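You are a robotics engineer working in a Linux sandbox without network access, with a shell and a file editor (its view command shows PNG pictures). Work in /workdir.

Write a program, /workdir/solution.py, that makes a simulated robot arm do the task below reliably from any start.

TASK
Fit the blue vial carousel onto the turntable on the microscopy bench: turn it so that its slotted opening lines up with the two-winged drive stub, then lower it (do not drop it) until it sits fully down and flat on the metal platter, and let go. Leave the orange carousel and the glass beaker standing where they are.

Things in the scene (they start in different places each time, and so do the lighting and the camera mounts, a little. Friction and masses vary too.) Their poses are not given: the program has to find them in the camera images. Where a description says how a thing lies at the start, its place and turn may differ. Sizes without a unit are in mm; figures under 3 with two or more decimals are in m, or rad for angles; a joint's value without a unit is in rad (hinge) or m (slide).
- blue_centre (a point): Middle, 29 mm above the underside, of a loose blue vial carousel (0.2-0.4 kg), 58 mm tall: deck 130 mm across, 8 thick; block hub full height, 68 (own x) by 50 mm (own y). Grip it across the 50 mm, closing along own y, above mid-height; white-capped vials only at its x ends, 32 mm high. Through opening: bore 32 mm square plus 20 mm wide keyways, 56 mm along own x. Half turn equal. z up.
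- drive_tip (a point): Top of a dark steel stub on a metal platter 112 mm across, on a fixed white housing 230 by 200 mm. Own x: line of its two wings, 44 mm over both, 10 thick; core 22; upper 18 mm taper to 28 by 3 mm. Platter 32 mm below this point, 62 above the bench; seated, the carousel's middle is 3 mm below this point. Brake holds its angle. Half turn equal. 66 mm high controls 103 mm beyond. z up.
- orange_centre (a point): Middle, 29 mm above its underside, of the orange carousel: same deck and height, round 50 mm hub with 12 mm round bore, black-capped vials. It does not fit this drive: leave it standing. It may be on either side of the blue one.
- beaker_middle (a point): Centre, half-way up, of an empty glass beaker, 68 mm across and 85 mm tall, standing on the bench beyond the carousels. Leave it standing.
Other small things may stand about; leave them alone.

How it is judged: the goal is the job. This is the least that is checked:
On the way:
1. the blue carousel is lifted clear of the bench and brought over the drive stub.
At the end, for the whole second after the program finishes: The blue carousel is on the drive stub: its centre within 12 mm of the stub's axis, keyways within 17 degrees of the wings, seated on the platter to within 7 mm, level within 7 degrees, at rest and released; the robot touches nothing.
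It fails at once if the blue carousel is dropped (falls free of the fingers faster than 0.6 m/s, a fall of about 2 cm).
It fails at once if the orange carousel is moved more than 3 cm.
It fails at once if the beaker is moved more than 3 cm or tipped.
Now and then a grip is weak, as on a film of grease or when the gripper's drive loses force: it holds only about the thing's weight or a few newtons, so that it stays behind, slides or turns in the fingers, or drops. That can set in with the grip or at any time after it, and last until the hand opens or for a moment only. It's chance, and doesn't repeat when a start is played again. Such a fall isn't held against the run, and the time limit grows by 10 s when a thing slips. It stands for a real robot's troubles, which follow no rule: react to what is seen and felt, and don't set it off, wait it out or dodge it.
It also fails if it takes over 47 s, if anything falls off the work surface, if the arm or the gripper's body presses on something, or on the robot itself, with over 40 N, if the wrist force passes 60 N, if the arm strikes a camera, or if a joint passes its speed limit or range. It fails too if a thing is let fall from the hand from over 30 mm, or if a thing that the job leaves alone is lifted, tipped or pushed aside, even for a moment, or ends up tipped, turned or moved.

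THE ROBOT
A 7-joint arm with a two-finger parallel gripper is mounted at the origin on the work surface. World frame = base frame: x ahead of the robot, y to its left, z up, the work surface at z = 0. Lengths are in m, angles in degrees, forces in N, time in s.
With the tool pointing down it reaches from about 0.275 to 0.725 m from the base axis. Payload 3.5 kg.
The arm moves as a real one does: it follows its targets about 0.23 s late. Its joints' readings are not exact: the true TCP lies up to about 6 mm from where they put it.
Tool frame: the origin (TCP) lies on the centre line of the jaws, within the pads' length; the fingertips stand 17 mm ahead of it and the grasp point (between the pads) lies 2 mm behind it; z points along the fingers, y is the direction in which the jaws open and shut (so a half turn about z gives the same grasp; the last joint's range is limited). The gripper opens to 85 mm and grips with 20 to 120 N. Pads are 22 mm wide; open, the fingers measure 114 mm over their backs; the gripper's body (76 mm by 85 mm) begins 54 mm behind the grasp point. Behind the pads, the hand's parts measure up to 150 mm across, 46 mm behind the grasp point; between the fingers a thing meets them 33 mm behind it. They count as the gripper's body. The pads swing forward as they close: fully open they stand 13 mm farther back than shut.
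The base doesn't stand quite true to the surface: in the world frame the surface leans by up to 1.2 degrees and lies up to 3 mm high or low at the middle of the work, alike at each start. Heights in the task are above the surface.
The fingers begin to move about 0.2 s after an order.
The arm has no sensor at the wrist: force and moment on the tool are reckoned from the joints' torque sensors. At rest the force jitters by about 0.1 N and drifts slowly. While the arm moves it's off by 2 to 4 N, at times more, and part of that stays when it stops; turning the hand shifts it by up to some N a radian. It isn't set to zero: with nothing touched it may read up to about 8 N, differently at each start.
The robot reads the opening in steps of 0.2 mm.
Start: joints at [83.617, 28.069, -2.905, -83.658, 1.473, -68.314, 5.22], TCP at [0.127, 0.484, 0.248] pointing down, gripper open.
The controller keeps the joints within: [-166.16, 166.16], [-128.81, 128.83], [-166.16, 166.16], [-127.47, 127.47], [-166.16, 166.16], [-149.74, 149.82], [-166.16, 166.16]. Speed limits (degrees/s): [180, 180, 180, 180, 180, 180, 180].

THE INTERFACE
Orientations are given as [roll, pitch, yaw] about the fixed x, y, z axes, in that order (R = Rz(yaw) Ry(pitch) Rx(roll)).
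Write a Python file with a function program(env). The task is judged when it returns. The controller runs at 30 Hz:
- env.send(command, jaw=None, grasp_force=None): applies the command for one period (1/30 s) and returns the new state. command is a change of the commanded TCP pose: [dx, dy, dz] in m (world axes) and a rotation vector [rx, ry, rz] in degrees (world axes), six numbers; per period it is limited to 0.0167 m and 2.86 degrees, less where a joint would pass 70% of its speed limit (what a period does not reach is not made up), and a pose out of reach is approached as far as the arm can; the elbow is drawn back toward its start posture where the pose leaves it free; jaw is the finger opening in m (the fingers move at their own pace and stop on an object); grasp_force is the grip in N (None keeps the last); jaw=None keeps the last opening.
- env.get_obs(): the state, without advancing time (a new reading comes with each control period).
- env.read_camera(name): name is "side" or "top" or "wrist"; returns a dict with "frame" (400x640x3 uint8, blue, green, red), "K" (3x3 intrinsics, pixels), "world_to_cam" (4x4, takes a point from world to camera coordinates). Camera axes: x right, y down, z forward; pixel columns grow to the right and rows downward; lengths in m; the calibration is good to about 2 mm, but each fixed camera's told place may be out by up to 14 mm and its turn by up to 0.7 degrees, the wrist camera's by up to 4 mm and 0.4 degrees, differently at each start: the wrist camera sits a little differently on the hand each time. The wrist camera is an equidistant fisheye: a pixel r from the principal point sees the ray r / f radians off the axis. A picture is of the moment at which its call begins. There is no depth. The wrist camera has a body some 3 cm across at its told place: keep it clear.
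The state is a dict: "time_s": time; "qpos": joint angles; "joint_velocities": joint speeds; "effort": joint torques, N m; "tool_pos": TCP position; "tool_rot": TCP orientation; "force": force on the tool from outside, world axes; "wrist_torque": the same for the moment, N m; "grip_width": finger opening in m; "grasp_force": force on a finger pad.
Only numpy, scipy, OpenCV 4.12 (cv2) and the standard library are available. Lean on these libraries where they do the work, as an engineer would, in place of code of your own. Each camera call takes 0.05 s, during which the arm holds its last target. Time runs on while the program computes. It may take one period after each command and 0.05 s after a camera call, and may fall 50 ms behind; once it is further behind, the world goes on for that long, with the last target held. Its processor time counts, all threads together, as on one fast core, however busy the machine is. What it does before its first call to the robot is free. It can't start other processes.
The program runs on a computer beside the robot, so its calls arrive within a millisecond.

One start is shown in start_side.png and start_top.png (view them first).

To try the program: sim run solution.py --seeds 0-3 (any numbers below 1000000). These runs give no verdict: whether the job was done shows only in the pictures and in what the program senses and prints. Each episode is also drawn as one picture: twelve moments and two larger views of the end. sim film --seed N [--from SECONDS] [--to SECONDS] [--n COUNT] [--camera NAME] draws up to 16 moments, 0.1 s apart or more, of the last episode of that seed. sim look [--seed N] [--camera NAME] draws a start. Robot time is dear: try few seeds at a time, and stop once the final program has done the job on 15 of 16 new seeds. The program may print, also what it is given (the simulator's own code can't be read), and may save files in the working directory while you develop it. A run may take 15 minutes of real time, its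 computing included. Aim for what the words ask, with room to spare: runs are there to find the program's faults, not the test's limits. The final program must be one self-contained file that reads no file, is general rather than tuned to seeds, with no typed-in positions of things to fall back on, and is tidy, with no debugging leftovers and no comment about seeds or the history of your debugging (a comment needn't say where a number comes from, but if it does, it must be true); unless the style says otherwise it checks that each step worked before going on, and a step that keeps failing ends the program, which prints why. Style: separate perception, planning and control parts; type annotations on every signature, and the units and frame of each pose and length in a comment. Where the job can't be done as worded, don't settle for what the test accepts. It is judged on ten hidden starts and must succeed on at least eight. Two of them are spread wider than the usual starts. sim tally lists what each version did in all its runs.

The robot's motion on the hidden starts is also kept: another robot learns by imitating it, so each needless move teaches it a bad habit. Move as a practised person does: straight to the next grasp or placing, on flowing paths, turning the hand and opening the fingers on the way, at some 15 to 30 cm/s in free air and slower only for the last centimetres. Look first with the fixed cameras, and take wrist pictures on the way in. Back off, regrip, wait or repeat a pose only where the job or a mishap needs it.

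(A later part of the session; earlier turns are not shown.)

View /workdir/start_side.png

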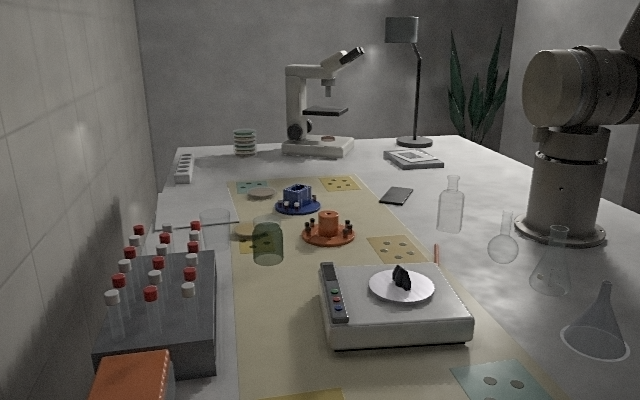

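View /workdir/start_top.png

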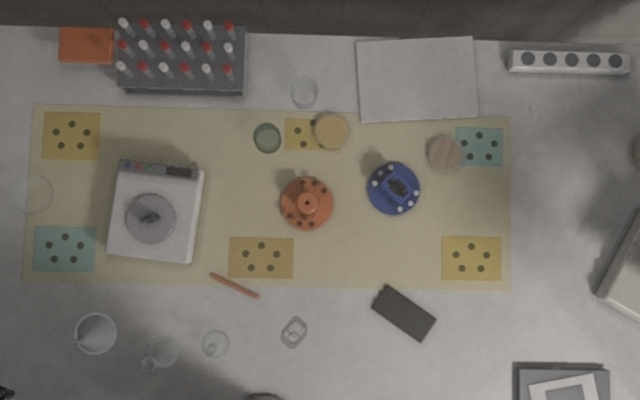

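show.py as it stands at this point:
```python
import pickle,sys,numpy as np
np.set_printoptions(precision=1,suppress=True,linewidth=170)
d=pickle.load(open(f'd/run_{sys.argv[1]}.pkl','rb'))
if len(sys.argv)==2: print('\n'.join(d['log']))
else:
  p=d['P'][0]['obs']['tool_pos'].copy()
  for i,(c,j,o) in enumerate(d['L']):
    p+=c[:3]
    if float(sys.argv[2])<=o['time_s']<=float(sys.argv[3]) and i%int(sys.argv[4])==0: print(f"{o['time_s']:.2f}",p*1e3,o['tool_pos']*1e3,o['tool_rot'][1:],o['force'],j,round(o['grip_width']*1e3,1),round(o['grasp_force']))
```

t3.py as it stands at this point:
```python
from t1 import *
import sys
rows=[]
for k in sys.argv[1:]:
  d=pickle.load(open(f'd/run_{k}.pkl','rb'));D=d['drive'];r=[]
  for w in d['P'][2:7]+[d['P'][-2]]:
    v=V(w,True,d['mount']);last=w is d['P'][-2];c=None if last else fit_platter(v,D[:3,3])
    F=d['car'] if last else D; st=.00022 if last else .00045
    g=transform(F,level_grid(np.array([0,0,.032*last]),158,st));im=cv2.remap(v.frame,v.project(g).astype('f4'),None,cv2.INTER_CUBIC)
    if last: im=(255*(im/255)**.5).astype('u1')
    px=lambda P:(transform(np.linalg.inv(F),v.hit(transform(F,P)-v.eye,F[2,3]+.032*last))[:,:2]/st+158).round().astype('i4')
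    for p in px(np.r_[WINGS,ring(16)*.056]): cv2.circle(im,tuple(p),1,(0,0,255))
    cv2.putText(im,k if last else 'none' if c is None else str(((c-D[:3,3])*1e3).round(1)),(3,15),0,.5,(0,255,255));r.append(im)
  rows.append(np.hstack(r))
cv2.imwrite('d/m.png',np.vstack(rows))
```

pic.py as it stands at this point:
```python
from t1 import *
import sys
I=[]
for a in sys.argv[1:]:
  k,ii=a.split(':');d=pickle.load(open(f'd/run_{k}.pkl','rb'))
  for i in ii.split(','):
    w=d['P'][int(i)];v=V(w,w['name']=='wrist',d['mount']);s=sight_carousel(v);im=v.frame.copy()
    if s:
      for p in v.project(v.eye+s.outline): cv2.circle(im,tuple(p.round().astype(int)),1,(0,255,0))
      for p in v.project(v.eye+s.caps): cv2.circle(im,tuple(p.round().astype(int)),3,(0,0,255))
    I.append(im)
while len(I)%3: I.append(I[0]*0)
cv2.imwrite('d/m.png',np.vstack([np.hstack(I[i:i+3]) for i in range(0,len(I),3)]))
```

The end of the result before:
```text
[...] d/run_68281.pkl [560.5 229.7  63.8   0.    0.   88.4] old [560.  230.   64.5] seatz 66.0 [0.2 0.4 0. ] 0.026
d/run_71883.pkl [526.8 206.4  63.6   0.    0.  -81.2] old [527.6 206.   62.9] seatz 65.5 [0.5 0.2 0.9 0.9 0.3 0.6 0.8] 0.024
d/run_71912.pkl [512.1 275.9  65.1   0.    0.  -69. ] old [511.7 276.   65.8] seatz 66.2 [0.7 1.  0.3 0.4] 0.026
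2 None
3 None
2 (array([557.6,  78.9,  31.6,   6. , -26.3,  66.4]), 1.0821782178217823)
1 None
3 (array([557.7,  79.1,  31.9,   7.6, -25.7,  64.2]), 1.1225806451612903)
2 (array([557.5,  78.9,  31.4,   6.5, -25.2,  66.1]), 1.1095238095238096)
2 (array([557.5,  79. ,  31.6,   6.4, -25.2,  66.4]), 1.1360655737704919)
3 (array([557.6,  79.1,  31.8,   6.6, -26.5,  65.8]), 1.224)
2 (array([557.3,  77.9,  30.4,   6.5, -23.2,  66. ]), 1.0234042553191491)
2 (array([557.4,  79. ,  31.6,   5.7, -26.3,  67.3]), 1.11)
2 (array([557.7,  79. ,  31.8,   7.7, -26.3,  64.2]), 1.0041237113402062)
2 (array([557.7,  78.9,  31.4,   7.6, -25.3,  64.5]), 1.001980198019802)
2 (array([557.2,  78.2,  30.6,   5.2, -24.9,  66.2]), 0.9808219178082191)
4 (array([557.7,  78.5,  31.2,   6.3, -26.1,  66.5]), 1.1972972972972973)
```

```bash
cd /workdir; for s in 143 122 134; do sim run dev.py --seeds $s; done; awk 'length>118{print FILENAME": "FNR}' solution.py; sed -n '/- planning/,$p' solution.py
```

```text
seed 143: ran (12.38 s, 0.1 s of it while the program computed)
  peaks (forces smoothed over 0.04 s; joint_speed as a share of its limit): {'wrist_N': 15.15, 'joint_speed': 0.37}
  printed:
    The blue carousel is seated on the turntable.
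    id 99556  reach@0.0 -d-ccc grip@4.7  carry@5.2 ccccccccccccccc seat@9.9  release@9.9  withdraw@10.2  locate@11.0 c withdraw@11.0 
    drive [561.6 217.3  68.5   0.    0.   90. ] rel [   0.4   -1.5   -1.6    1.     0.7 -179.7]
seed 143 drawn, picture: /workdir/pics/film_16_143.png
1 run
seed 122: ran (11.87 s, 0.09 s of it while the program computed)
  peaks (forces smoothed over 0.04 s; joint_speed as a share of its limit): {'wrist_N': 18.44, 'joint_speed': 0.33}
  printed:
    The blue carousel is seated on the turntable.
    id 17467  reach@0.0 ddddd-dcccc grip@4.8  carry@5.3 cccccccccccccc seat@9.4  release@9.4  withdraw@9.7  locate@10.5 c withdraw@10.5 
    drive [551.8 194.5  63.9   0.    0.  -81.1] rel [0.3 2.4 2.5 1.2 0.1 0.5]
seed 122 drawn, picture: /workdir/pics/film_17_122.png
1 run
seed 134: ran (9.81 s, 0.07 s of it while the program computed)
  peaks (forces smoothed over 0.04 s; joint_speed as a share of its limit): {'wrist_N': 14.74, 'joint_speed': 0.21}
  printed:
    The blue carousel is seated on the turntable.
    id 57327  reach@0.0 ddddcccc grip@3.7  carry@4.2 cccccccccc seat@7.3  release@7.3  withdraw@7.6  locate@8.4 c withdraw@8.4 
    drive [563.4 227.3  64.8   0.    0.   88.9] rel [-0.  -2.   1.7 -0.9 -1.1 -0.4]
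seed 134 drawn, picture: /workdir/pics/film_18_134.png
1 run
# ------------------------------------------------------------------------------------ planning
# Hand coordinates are [x, y, z] of the TCP (m, world) and [roll, pitch, yaw] of the hand frame (rad).

CRUISE_SPEED = 0.28               # m/s
ACCELERATION = 0.6                # m/s^2
TURN_RATE = np.radians(65)        # rad/s
GRIP_HEIGHT = 0.036               # TCP above the carousel's underside, m
LOOK_HEIGHT = 0.19                # TCP height for wrist pictures, m, world
CARRY_CLEARANCE = 0.035           # carousel's underside above the stub's top, m
SWING_RADIUS = 0.46               # nearer the base than this, a carry arcs around it, m
OVERTRAVEL = 0.010                # how far past the expected touch a set-down may feel, m
WRIST_RANGE = np.radians(155)     # usable travel of the last joint, each way


class Path:
    """A smooth, timed path that rounds the corners of a polygon of hand coordinates."""

    def __init__(self, corners: list[Array], landing: tuple[tuple[float, float], ...] = ()) -> None:
        """landing lists (distance from the end in m, speed limit in m/s)."""
        count = len(corners)
        degree = min(2, count - 1)
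        knots = np.r_[[0] * degree, np.linspace(0, 1, count - degree + 1), [1] * degree]
        self.points = BSpline(knots, np.array(corners), degree)(np.linspace(0, 1, 300))
        steps = np.diff(self.points, axis=0)
        turns = np.linalg.norm(steps[:, 3:], axis=1) + 1e-9
        lengths = np.maximum(np.linalg.norm(steps[:, :3], axis=1), 0.1 * turns)
        speeds = np.minimum(CRUISE_SPEED, TURN_RATE * lengths / turns)
        if landing:
            speeds = np.minimum(speeds, np.interp(lengths.sum() - lengths.cumsum(), *zip(*landing)))
        speeds = np.r_[0, speeds[:-1], 0]
        for i, length in enumerate(lengths):
            speeds[i + 1] = min(speeds[i + 1], np.sqrt(speeds[i] ** 2 + 2 * ACCELERATION * length))
        for i, length in reversed(list(enumerate(lengths))):
            speeds[i] = min(speeds[i], np.sqrt(speeds[i + 1] ** 2 + 2 * ACCELERATION * length))
        self.times = np.r_[0, np.cumsum(2 * lengths / (speeds[:-1] + speeds[1:]))]
        self.duration = float(self.times[-1])
        self.end = self.points[-1]

    def at(self, time: float) -> Array:
        """Hand coordinates at a time (s) after the path's start."""
        return np.array([np.interp(time, self.times, column) for column in self.points.T])


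def at_height(coords: Array, height: float) -> Array:
    """The hand coordinates with the TCP at another height (m, world)."""
    return np.r_[coords[:2], height, coords[3:]]


def raised(pose: Pose, distance: float) -> Pose:
    """The pose moved by a distance (m) along its own z."""
    return pose @ to_pose(np.array([0, 0, distance, 0, 0, 0]))


def coords_near(pose: Pose, yaw: float) -> Array:
    """Coordinates of a pose, with its yaw counted to within half a turn of the given one (rad)."""
    coords = to_coords(pose)
    coords[5] = yaw + wrap(coords[5] - yaw)
    return coords


def levelled(pose: Pose, tolerance: float) -> Pose:
    """The pose without its tilt, if that is under the tolerance (rad) and so may be mere noise."""
    return to_pose(np.r_[pose[:3, 3], 0, 0, yaw_of(pose)]) if tilt_of(pose) < tolerance else pose


def grasp_coords(carousel: Pose, yaw: float, standoff: float = 0.0) -> Array:
    """Hand coordinates that grip the hub, heading near yaw (rad), or stand off from it (m)."""
    upright = levelled(facing(carousel, yaw), np.radians(5))
    return coords_near(raised(upright, GRIP_HEIGHT + standoff), yaw)


def set_down_coords(rest: Pose, held: Pose, yaw: float) -> Array:
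    """Hand coordinates that take the carousel (held: its pose in the hand frame) just past rest."""
    return coords_near(raised(facing(rest, yaw), -OVERTRAVEL) @ np.linalg.inv(held), yaw)


def choose_yaws(hand: Array, wrist_joint: float, carousel: Pose, drive: Pose) -> tuple[float, float]:
    """Hand yaws (rad) for gripping and seating that need least turning within the wrist's range."""
    def overrun(yaw: float, pose: Pose) -> float:
        swing = np.arctan2(pose[1, 3], pose[0, 3]) - np.arctan2(hand[1], hand[0])
        return max(0.0, abs(wrist_joint + swing - (yaw - hand[5])) - WRIST_RANGE)

    def cost(yaws: tuple[float, float]) -> float:
        grip, seat = yaws
        return abs(grip - hand[5]) + 1.2 * abs(seat - grip) + 1e3 * (overrun(grip, carousel) + overrun(seat, drive))

    half_turns = np.pi * np.arange(-2, 3)
    return min(((yaw_of(carousel) + a, yaw_of(drive) + b) for a in half_turns for b in half_turns), key=cost)


def plan_reach(hand: Array, carousel: Pose, yaw: float, sight: Optional[Array]) -> Path:
    """Path down onto the hub; it bows toward the point sight (m, world), if given, to see it."""
    grasp, entry = grasp_coords(carousel, yaw), grasp_coords(carousel, yaw, 0.05)
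    landing = ((0.01, 0.06), (0.05, 0.14), (0.12, CRUISE_SPEED))
    offset = np.linalg.inv(to_pose(grasp)) @ to_pose(hand)
    if np.hypot(*offset[:2, 3]) < 0.007 and np.abs(to_coords(offset)[3:]).max() < 0.1:
        return Path([hand, grasp], landing)
    if sight is None:
        over = grasp_coords(carousel, yaw, 0.11)
        return Path([hand, at_height(hand, max(hand[2], over[2])), over, entry, grasp], landing)
    over = at_height(entry, LOOK_HEIGHT)
    via = (hand + over) / 2
    via[:2] = sight[:2] * (1 - 0.03 / np.hypot(*sight[:2]))
    return Path([hand, via, over, entry, grasp], landing)


SET_DOWN_LANDING = ((OVERTRAVEL + 0.004, 0.012), (OVERTRAVEL + 0.013, 0.045), (OVERTRAVEL + STUB_TOP, 0.055),
                    (OVERTRAVEL + STUB_TOP + 0.09, CRUISE_SPEED))


def plan_carry(hand: Array, goal: Array) -> Path:
    """Path straight up from among the things on the bench, across, and straight down over the stub."""
    entry_height = goal[2] + OVERTRAVEL + STUB_TOP
    height = max(entry_height + CARRY_CLEARANCE, hand[2] + 0.05)
    leave, arrive = at_height(hand, height), at_height(goal, height)
    share = min(0.45, 0.12 / (np.linalg.norm((arrive - leave)[:2]) + 1e-9))
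    across = []
    for part in (share, 1 - share):
        point = leave + part * (arrive - leave)
        swing_radius = min(SWING_RADIUS, (1 - part) * np.hypot(*hand[:2]) + part * np.hypot(*goal[:2]) + 0.02)
        point[:2] *= max(1.0, swing_radius / np.hypot(*point[:2]))
        across.append(point)
    return Path([hand, leave, *across, arrive, at_height(goal, entry_height - 0.02), goal], SET_DOWN_LANDING)


def plan_descent(hand: Array, goal: Array) -> Path:
    """Path down to a goal that lies nearly below the hand."""
    return Path([hand, at_height(goal, hand[2]), at_height(goal, (hand[2] + goal[2]) / 2), goal], SET_DOWN_LANDING)


# ------------------------------------------------------------------------------------- control

PERIOD = 1 / 30                   # s
MAX_STEP = 0.016                  # m per period
MAX_TURN = np.radians(2.8)        # rad per period
PICTURE_INTERVAL = 0.26           # s
OPEN_JAW = 0.085                  # m
GRIP_FORCE = 45.0                 # N
TOUCH_FORCE = 5.0                 # N
BUMP_FORCE = 14.0                 # N
JOLT_TIME = 0.15                  # s for which the force reading rings after a grip
ATTEMPTS = 5


class Robot:
    """The arm, its gripper and the cameras."""

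    def __init__(self, env: Any) -> None:
        self.env = env
        self.state = env.get_obs()
        self.command = to_coords(self.hand)      # commanded hand coordinates
        self.forces = [self.state["force"]]      # latest readings, N, world axes
        self.squeezes = [0.0]                    # latest pad forces, N
        self.mount_error = np.zeros(3)           # m, wrist camera axes
        view = self.look("wrist")
        self.mount_error = wrist_mount_error(view, self.hand @ TOOL_FLIP, self.opening)
        self.wrist_camera = replace(view, camera=np.linalg.inv(self.hand) @ view.camera)   # hand frame, m

    @property
    def hand(self) -> Pose:
        """Measured hand frame to world (m)."""
        return to_pose(np.r_[self.state["tool_pos"], np.radians(self.state["tool_rot"])]) @ TOOL_FLIP

    @property
    def time(self) -> float:
        """Time (s) of the latest reading."""
        return self.state["time_s"]

    @property
    def opening(self) -> float:
        """Gap between the pads (m)."""
        return self.state["grip_width"]

    @property
    def push(self) -> Array:
        """Recent rise of the force on the tool (N, world axes), free of the reading's slow drift."""
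        return np.median(self.forces[-3:], 0) - np.median(self.forces[:12], 0)

    def look(self, name: str) -> View:
        """Take a picture."""
        self.state = self.env.get_obs()
        shot = self.env.read_camera(name)
        camera = np.linalg.inv(shot["world_to_cam"])
        if name == "wrist":
            camera[:3, 3] += camera[:3, :3] @ self.mount_error
        return View(shot["frame"], np.asarray(shot["K"]), camera, name == "wrist")

    def wrist_sees(self, points: Array) -> bool:
        """Whether all the points (m, world) are now near the wrist camera and within its picture."""
        camera = self.wrist_camera
        local = transform(np.linalg.inv(self.hand), points)
        pixels = camera.project(local)
        near = np.linalg.norm(local - camera.eye, axis=1).mean() < 0.42
        return bool(near and np.all((pixels > -15) & (pixels < np.array(camera.frame.shape[1::-1]) + 15)))

    def step(self, target: Array, jaw: Optional[float] = None) -> None:
        """Spend one period moving toward hand coordinates; jaw (m) orders a new opening."""
        change = target - self.command
        change /= max(1.0, np.linalg.norm(change[:3]) / MAX_STEP, np.linalg.norm(change[3:]) / MAX_TURN)
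        before, after = Rotation.from_euler("xyz", [self.command[3:], self.command[3:] + change[3:]])
        turn = (after * before.inv()).as_rotvec(degrees=True)
        self.state = self.env.send(np.r_[change[:3], turn], jaw=jaw, grasp_force=GRIP_FORCE)
        self.command = self.command + change
        self.forces = self.forces[-23:] + [self.state["force"]]
        self.squeezes = self.squeezes[-2:] + [self.state["grasp_force"]]

    def follow(self, path: Path, steer: Optional[Callable[[], Optional[Array]]] = None,
               halt: Optional[Callable[[], bool]] = None) -> bool:
        """Run a path; False if halt() cut it short.

        steer() is called at intervals and may give new hand coordinates for the path's end.
        """
        start, steered = self.time, -np.inf
        wanted, eased, shift = np.zeros((3, 6))
        while True:
            if steer is not None and self.time - steered >= PICTURE_INTERVAL:
                steered = self.time
                goal = steer()
                wanted = wanted if goal is None else goal - path.end
            elapsed = self.env.get_obs()["time_s"] + PERIOD - start
            eased += 0.35 * (wanted * min(1.0, 2 * elapsed / path.duration) - eased)
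            shift += 0.35 * (eased - shift)
            self.step(path.at(elapsed) + shift)
            if halt is not None and halt():
                return False
            if elapsed >= path.duration and np.linalg.norm((path.end + wanted - self.command)[:3]) < 0.001:
                return True

    def stay(self) -> None:
        """Stop rising or sinking: take back the command's lead over the arm's height."""
        self.step(at_height(self.command, self.hand[2, 3]))

    def wait(self, done: Callable[[], bool], timeout: float, jaw: Optional[float] = None) -> bool:
        """Hold still, with a new opening (m) if given, until done() or the timeout (s)."""
        deadline = self.time + timeout
        self.step(self.command, jaw)
        while not done() and self.time < deadline:
            self.step(self.command)
        return done()

    def at_rest(self) -> bool:
        """Whether the arm has caught up with its command."""
        return bool(np.linalg.norm(self.hand[:3, 3] - self.command[:3]) < 0.003)

    def bumped(self) -> bool:
        """Whether the hand or its load has run into something."""
        return bool(np.linalg.norm(self.push) > BUMP_FORCE)

    def on_hub(self) -> bool:
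        """Whether the pads stand as far apart as the hub is wide."""
        return abs(self.opening - 2 * HUB_HALF[1]) < 0.005


class Job:
    """The steps of the task, each checked before the next begins."""

    def __init__(self, robot: Robot) -> None:
        self.robot = robot
        top = robot.look("top")
        self.drive = DriveEstimate(top)
        self.carousel = find_standing_carousel(top)   # latest pose, m, world
        if self.carousel is None:
            raise StepFailed("the blue carousel is not to be seen")
        self.held = np.eye(4)                         # carousel's pose in the hand frame, m
        self.seat_yaw = 0.0                           # hand's yaw over the stub, rad

    def run(self) -> None:
        """Pick, carry and seat the carousel, starting over from where it lies after a mishap."""
        for _ in range(ATTEMPTS):
            if self.reach() and self.grip():
                self.carry()
            self.release()
            if self.seated():
                self.withdraw()
            self.locate()
            if self.seated():
                self.withdraw()
                return
        raise StepFailed(f"the carousel is still not seated after {ATTEMPTS} attempts")

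    def reach(self) -> bool:
        """Bring the open hand down around the hub, looking at the drive and the carousel on the way."""
        robot = self.robot
        yaw, self.seat_yaw = choose_yaws(robot.command, np.radians(robot.state["qpos"][6]),
                                         self.carousel, self.drive.pose)
        surveying = not self.drive.sightings
        confirmed = not surveying

        def height_to_go() -> float:
            return robot.command[2] - self.carousel[2, 3] - GRIP_HEIGHT

        def steer() -> Optional[Array]:
            nonlocal confirmed
            if np.linalg.norm(robot.hand[:2, 3] - self.carousel[:2, 3]) > 0.12:
                if surveying and robot.wrist_sees(self.drive.centre + PLATTER_RADIUS * ring(8)):
                    self.drive.add(robot.look("wrist"))
            elif height_to_go() > 0.015 and (sighting := sight_carousel(robot.look("wrist"))):
                guess = self.carousel if confirmed else centred(sighting, self.carousel)
                pose, quality = fit_carousel(sighting, guess, 5.0)
                if quality:
                    self.carousel, confirmed = pose, True
            return grasp_coords(self.carousel, yaw)

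        def halt() -> bool:
            blind = not (confirmed and self.drive.sightings)
            return (blind and height_to_go() < 0.05) or robot.bumped()

        path = plan_reach(robot.command, self.carousel, yaw, self.drive.centre if surveying else None)
        if robot.follow(path, steer, halt):
            return True
        print("Broke off the reach: the hand met something or had no clear view.")
        robot.stay()
        self.withdraw()
        if not self.drive.sightings:
            self.survey()
        return False

    def survey(self) -> None:
        """Look at the drive from above, if it was not seen well on the way."""
        for offset in 0.05 * ring(3):
            self.hover((self.drive.centre + offset)[:2])
            self.drive.add(self.robot.look("wrist"))
            if self.drive.sightings:
                self.hover(self.carousel[:2, 3])
                return
        raise StepFailed("the wrist camera cannot make out the platter")

    def grip(self) -> bool:
        """Close on the hub."""
        robot = self.robot
        firm = robot.wait(lambda: robot.squeezes[-1] > GRIP_FORCE / 2, 1.0, jaw=0.0)
        robot.step(robot.command)
        if firm and robot.on_hub():
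            return True
        print(f"No firm grip on the hub: {robot.squeezes[-1]:.0f} N at {robot.opening * 1e3:.0f} mm.")
        return False

    def watch_grip(self) -> None:
        """Measure where the carousel is in the hand."""
        sighting = sight_carousel(self.robot.look("wrist"))
        hand = self.robot.hand
        if sighting is not None:
            pose, quality = fit_carousel(sighting, hand @ self.held, 5.0)
            if quality:
                self.held = levelled(np.linalg.inv(hand) @ pose, np.radians(4))
        self.carousel = hand @ self.held

    def slide(self) -> float:
        """How far (m) the carousel has slid down the pads."""
        return -self.held[2, 3] - GRIP_HEIGHT

    def lost(self) -> bool:
        """Whether the carousel has left the fingers."""
        return not self.robot.on_hub() or self.slide() > 0.04

    def carry(self) -> None:
        """Take the carousel to the stub and seat it; if the grip fails at the lift, put it back."""
        robot = self.robot
        grasp, seat = robot.command, self.drive.pose
        self.held = raised(np.eye(4), -GRIP_HEIGHT)
        origin = to_pose(grasp) @ self.held

        def slips_at_lift() -> bool:
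            weak = self.slide() > 0.008 or max(robot.squeezes) < 0.4 * GRIP_FORCE
            return weak and np.linalg.norm(robot.hand[:2, 3] - grasp[:2]) < 0.015

        path = plan_carry(grasp, set_down_coords(seat, self.held, self.seat_yaw))
        self.set_down(path, seat, slips_at_lift)
        if self.lost():
            print("The carousel slipped out of the fingers.")
        elif np.linalg.norm(self.carousel[:2, 3] - seat[:2, 3]) < 0.015:
            self.seat(seat)
        else:
            print("The grip is weak or the carousel met something: putting it back.")
            self.put_back(origin, grasp[5])

    def set_down(self, path: Path, rest: Pose, abort: Optional[Callable[[], bool]] = None) -> None:
        """Take the carousel along a path toward rest (m, world), watching the grip, until it touches."""
        robot = self.robot
        start = robot.time

        def distance() -> float:
            return float(np.linalg.norm((robot.hand @ self.held)[:3, 3] - rest[:3, 3]))

        def steer() -> Optional[Array]:
            if distance() < 0.015:
                return None
            self.watch_grip()
            return set_down_coords(rest, self.held, path.end[5])

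        def halt() -> bool:
            landing = robot.command[2] < robot.hand[2, 3] and distance() < STUB_TOP + 0.005
            contact = (landing and robot.push[2] > TOUCH_FORCE) or robot.bumped()
            return (contact and robot.time > start + JOLT_TIME) or self.lost() or (abort is not None and abort())

        robot.follow(path, steer, halt)
        robot.stay()
        self.watch_grip()

    def put_back(self, origin: Pose, yaw: float) -> None:
        """Set the carousel down at origin (m, world), where it was gripped with that hand yaw (rad)."""
        robot = self.robot
        for _ in range(ATTEMPTS):
            goal = set_down_coords(origin, self.held, yaw)
            plan = plan_descent if np.linalg.norm((goal - robot.command)[:2]) < 0.08 else plan_carry
            self.set_down(plan(robot.command, goal), origin)
            if self.lost() or self.carousel[2, 3] < origin[2, 3] + 0.005:
                return
        raise StepFailed("the carousel cannot be put back")

    def seat(self, seat: Pose) -> None:
        """See that the carousel is down at seat (m, world); if it catches on the stub, ease it aside."""
        robot = self.robot
        for _ in range(ATTEMPTS):
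            if self.seated() or self.lost():
                return
            print("The carousel is not down yet: easing it over the stub.")
            sideways = robot.push[:2]
            seat[:2, 3] += 0.004 * sideways / max(np.linalg.norm(sideways), 3.0)
            goal = set_down_coords(seat, self.held, self.seat_yaw)
            robot.follow(Path([robot.command, at_height(goal, robot.command[2] + 0.003)]))
            robot.wait(lambda: robot.push[2] < TOUCH_FORCE / 2, 0.5)
            self.set_down(plan_descent(robot.command, goal), seat)
        raise StepFailed("the carousel keeps catching on the stub")

    def seated(self) -> bool:
        """Whether the carousel, as last seen, is keyed onto the stub and flat on the platter."""
        relative = np.linalg.inv(self.drive.pose) @ self.carousel
        return bool(np.hypot(*relative[:2, 3]) < 0.012 and -OVERTRAVEL < relative[2, 3] < 0.007
                    and tilt_of(relative) < np.radians(6) and abs(wrap(yaw_of(relative), np.pi)) < np.radians(17))

    def release(self) -> None:
        """Open the fingers."""
        robot = self.robot
        if not robot.wait(lambda: robot.opening > 0.062, 2.0, jaw=OPEN_JAW):
            raise StepFailed("the gripper does not open")

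    def withdraw(self) -> None:
        """Raise the fingers clear of the hub, unless they already are."""
        robot = self.robot
        height = self.carousel[2, 3] + HUB_TOP + 0.06
        if robot.command[2] < height - 0.02:
            robot.follow(Path([robot.command, at_height(robot.command, height)]))

    def hover(self, place: Array) -> None:
        """Take the empty hand up and over a place (x, y in m, world) for a wrist picture."""
        robot = self.robot
        above = at_height(robot.command, max(robot.command[2], LOOK_HEIGHT + 0.02))
        robot.follow(Path([robot.command, above, np.r_[place, above[2], 0, 0, above[5]]]))
        robot.wait(robot.at_rest, 0.6)

    def locate(self) -> None:
        """Find the carousel at rest, from where the hand is or else from a better viewpoint."""
        robot = self.robot
        for offset in np.tile(0.025 * ring(3)[:, :2], (3, 1)):
            sighting = sight_carousel(robot.look("wrist"))
            pose, quality = fit_carousel(sighting, self.carousel, 5.0) if sighting else (None, 0.0)
            if quality and np.linalg.norm(pose[:3, 3] - self.carousel[:3, 3]) < 0.005:
                if tilt_of(pose) > np.radians(45):
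                    raise StepFailed("the carousel has toppled too far to be gripped")
                self.carousel = pose
                return
            if sighting and quality < 1.0:
                pose = search_carousel(sighting)
            if pose is None:
                self.hover(self.blue_place() + offset)
            else:
                self.carousel = pose
                robot.wait(robot.at_rest, 0.6)
        raise StepFailed("the carousel cannot be found upright and at rest")

    def blue_place(self) -> Array:
        """Rough place (x, y in m, world) of the carousel, from the first camera that sees it in reach."""
        for name in ("wrist", "top", "side"):
            if sighting := sight_carousel(self.robot.look(name)):
                place = sighting.view.hit(sighting.middle, HUB_TOP / 2)[:2]
                if in_reach(place):
                    return place
        raise StepFailed("the carousel is out of sight or out of reach")


def program(env: Any) -> None:
    """Do the task, or print why it could not be done."""
    cv2.setNumThreads(1)
    try:
        Job(Robot(env)).run()
        print("The blue carousel is seated on the turntable.")
    except StepFailed as reason:
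        print(f"Stopped: {reason}.")
```

```bash
cd /workdir; python3 show.py 99556 | head -6; python3 t3.py 99556 17467 57327; cp d/m.png d/m0.png; python3 pic.py 99556:2,3,4; python3 -c "
import cv2,numpy as np
a=cv2.imread('d/m0.png');b=cv2.imread('d/m.png');cv2.imwrite('d/m.png',np.vstack([a,b[:,:a.shape[1]]]))"
```

View /workdir/d/m.png

```text
0.00 reach
1.40 #2 D None
1.68 #3 D [559.2 218.9  73.7]
2.77 #4 D None
3.58 #5 C [ 295.8 -321.5   -8.5   -0.5    1.1  152.7] q1.10 caps3 hand [  -6.8 -100.8 -194.6   -0.6    0.9  171.7]
3.87 #6 C [ 296.2 -321.6   -8.6   -1.1    0.5  152.2] q1.30 caps4 hand [   0.2  -29.4 -168.8   -1.3    0.1  177.4]
```

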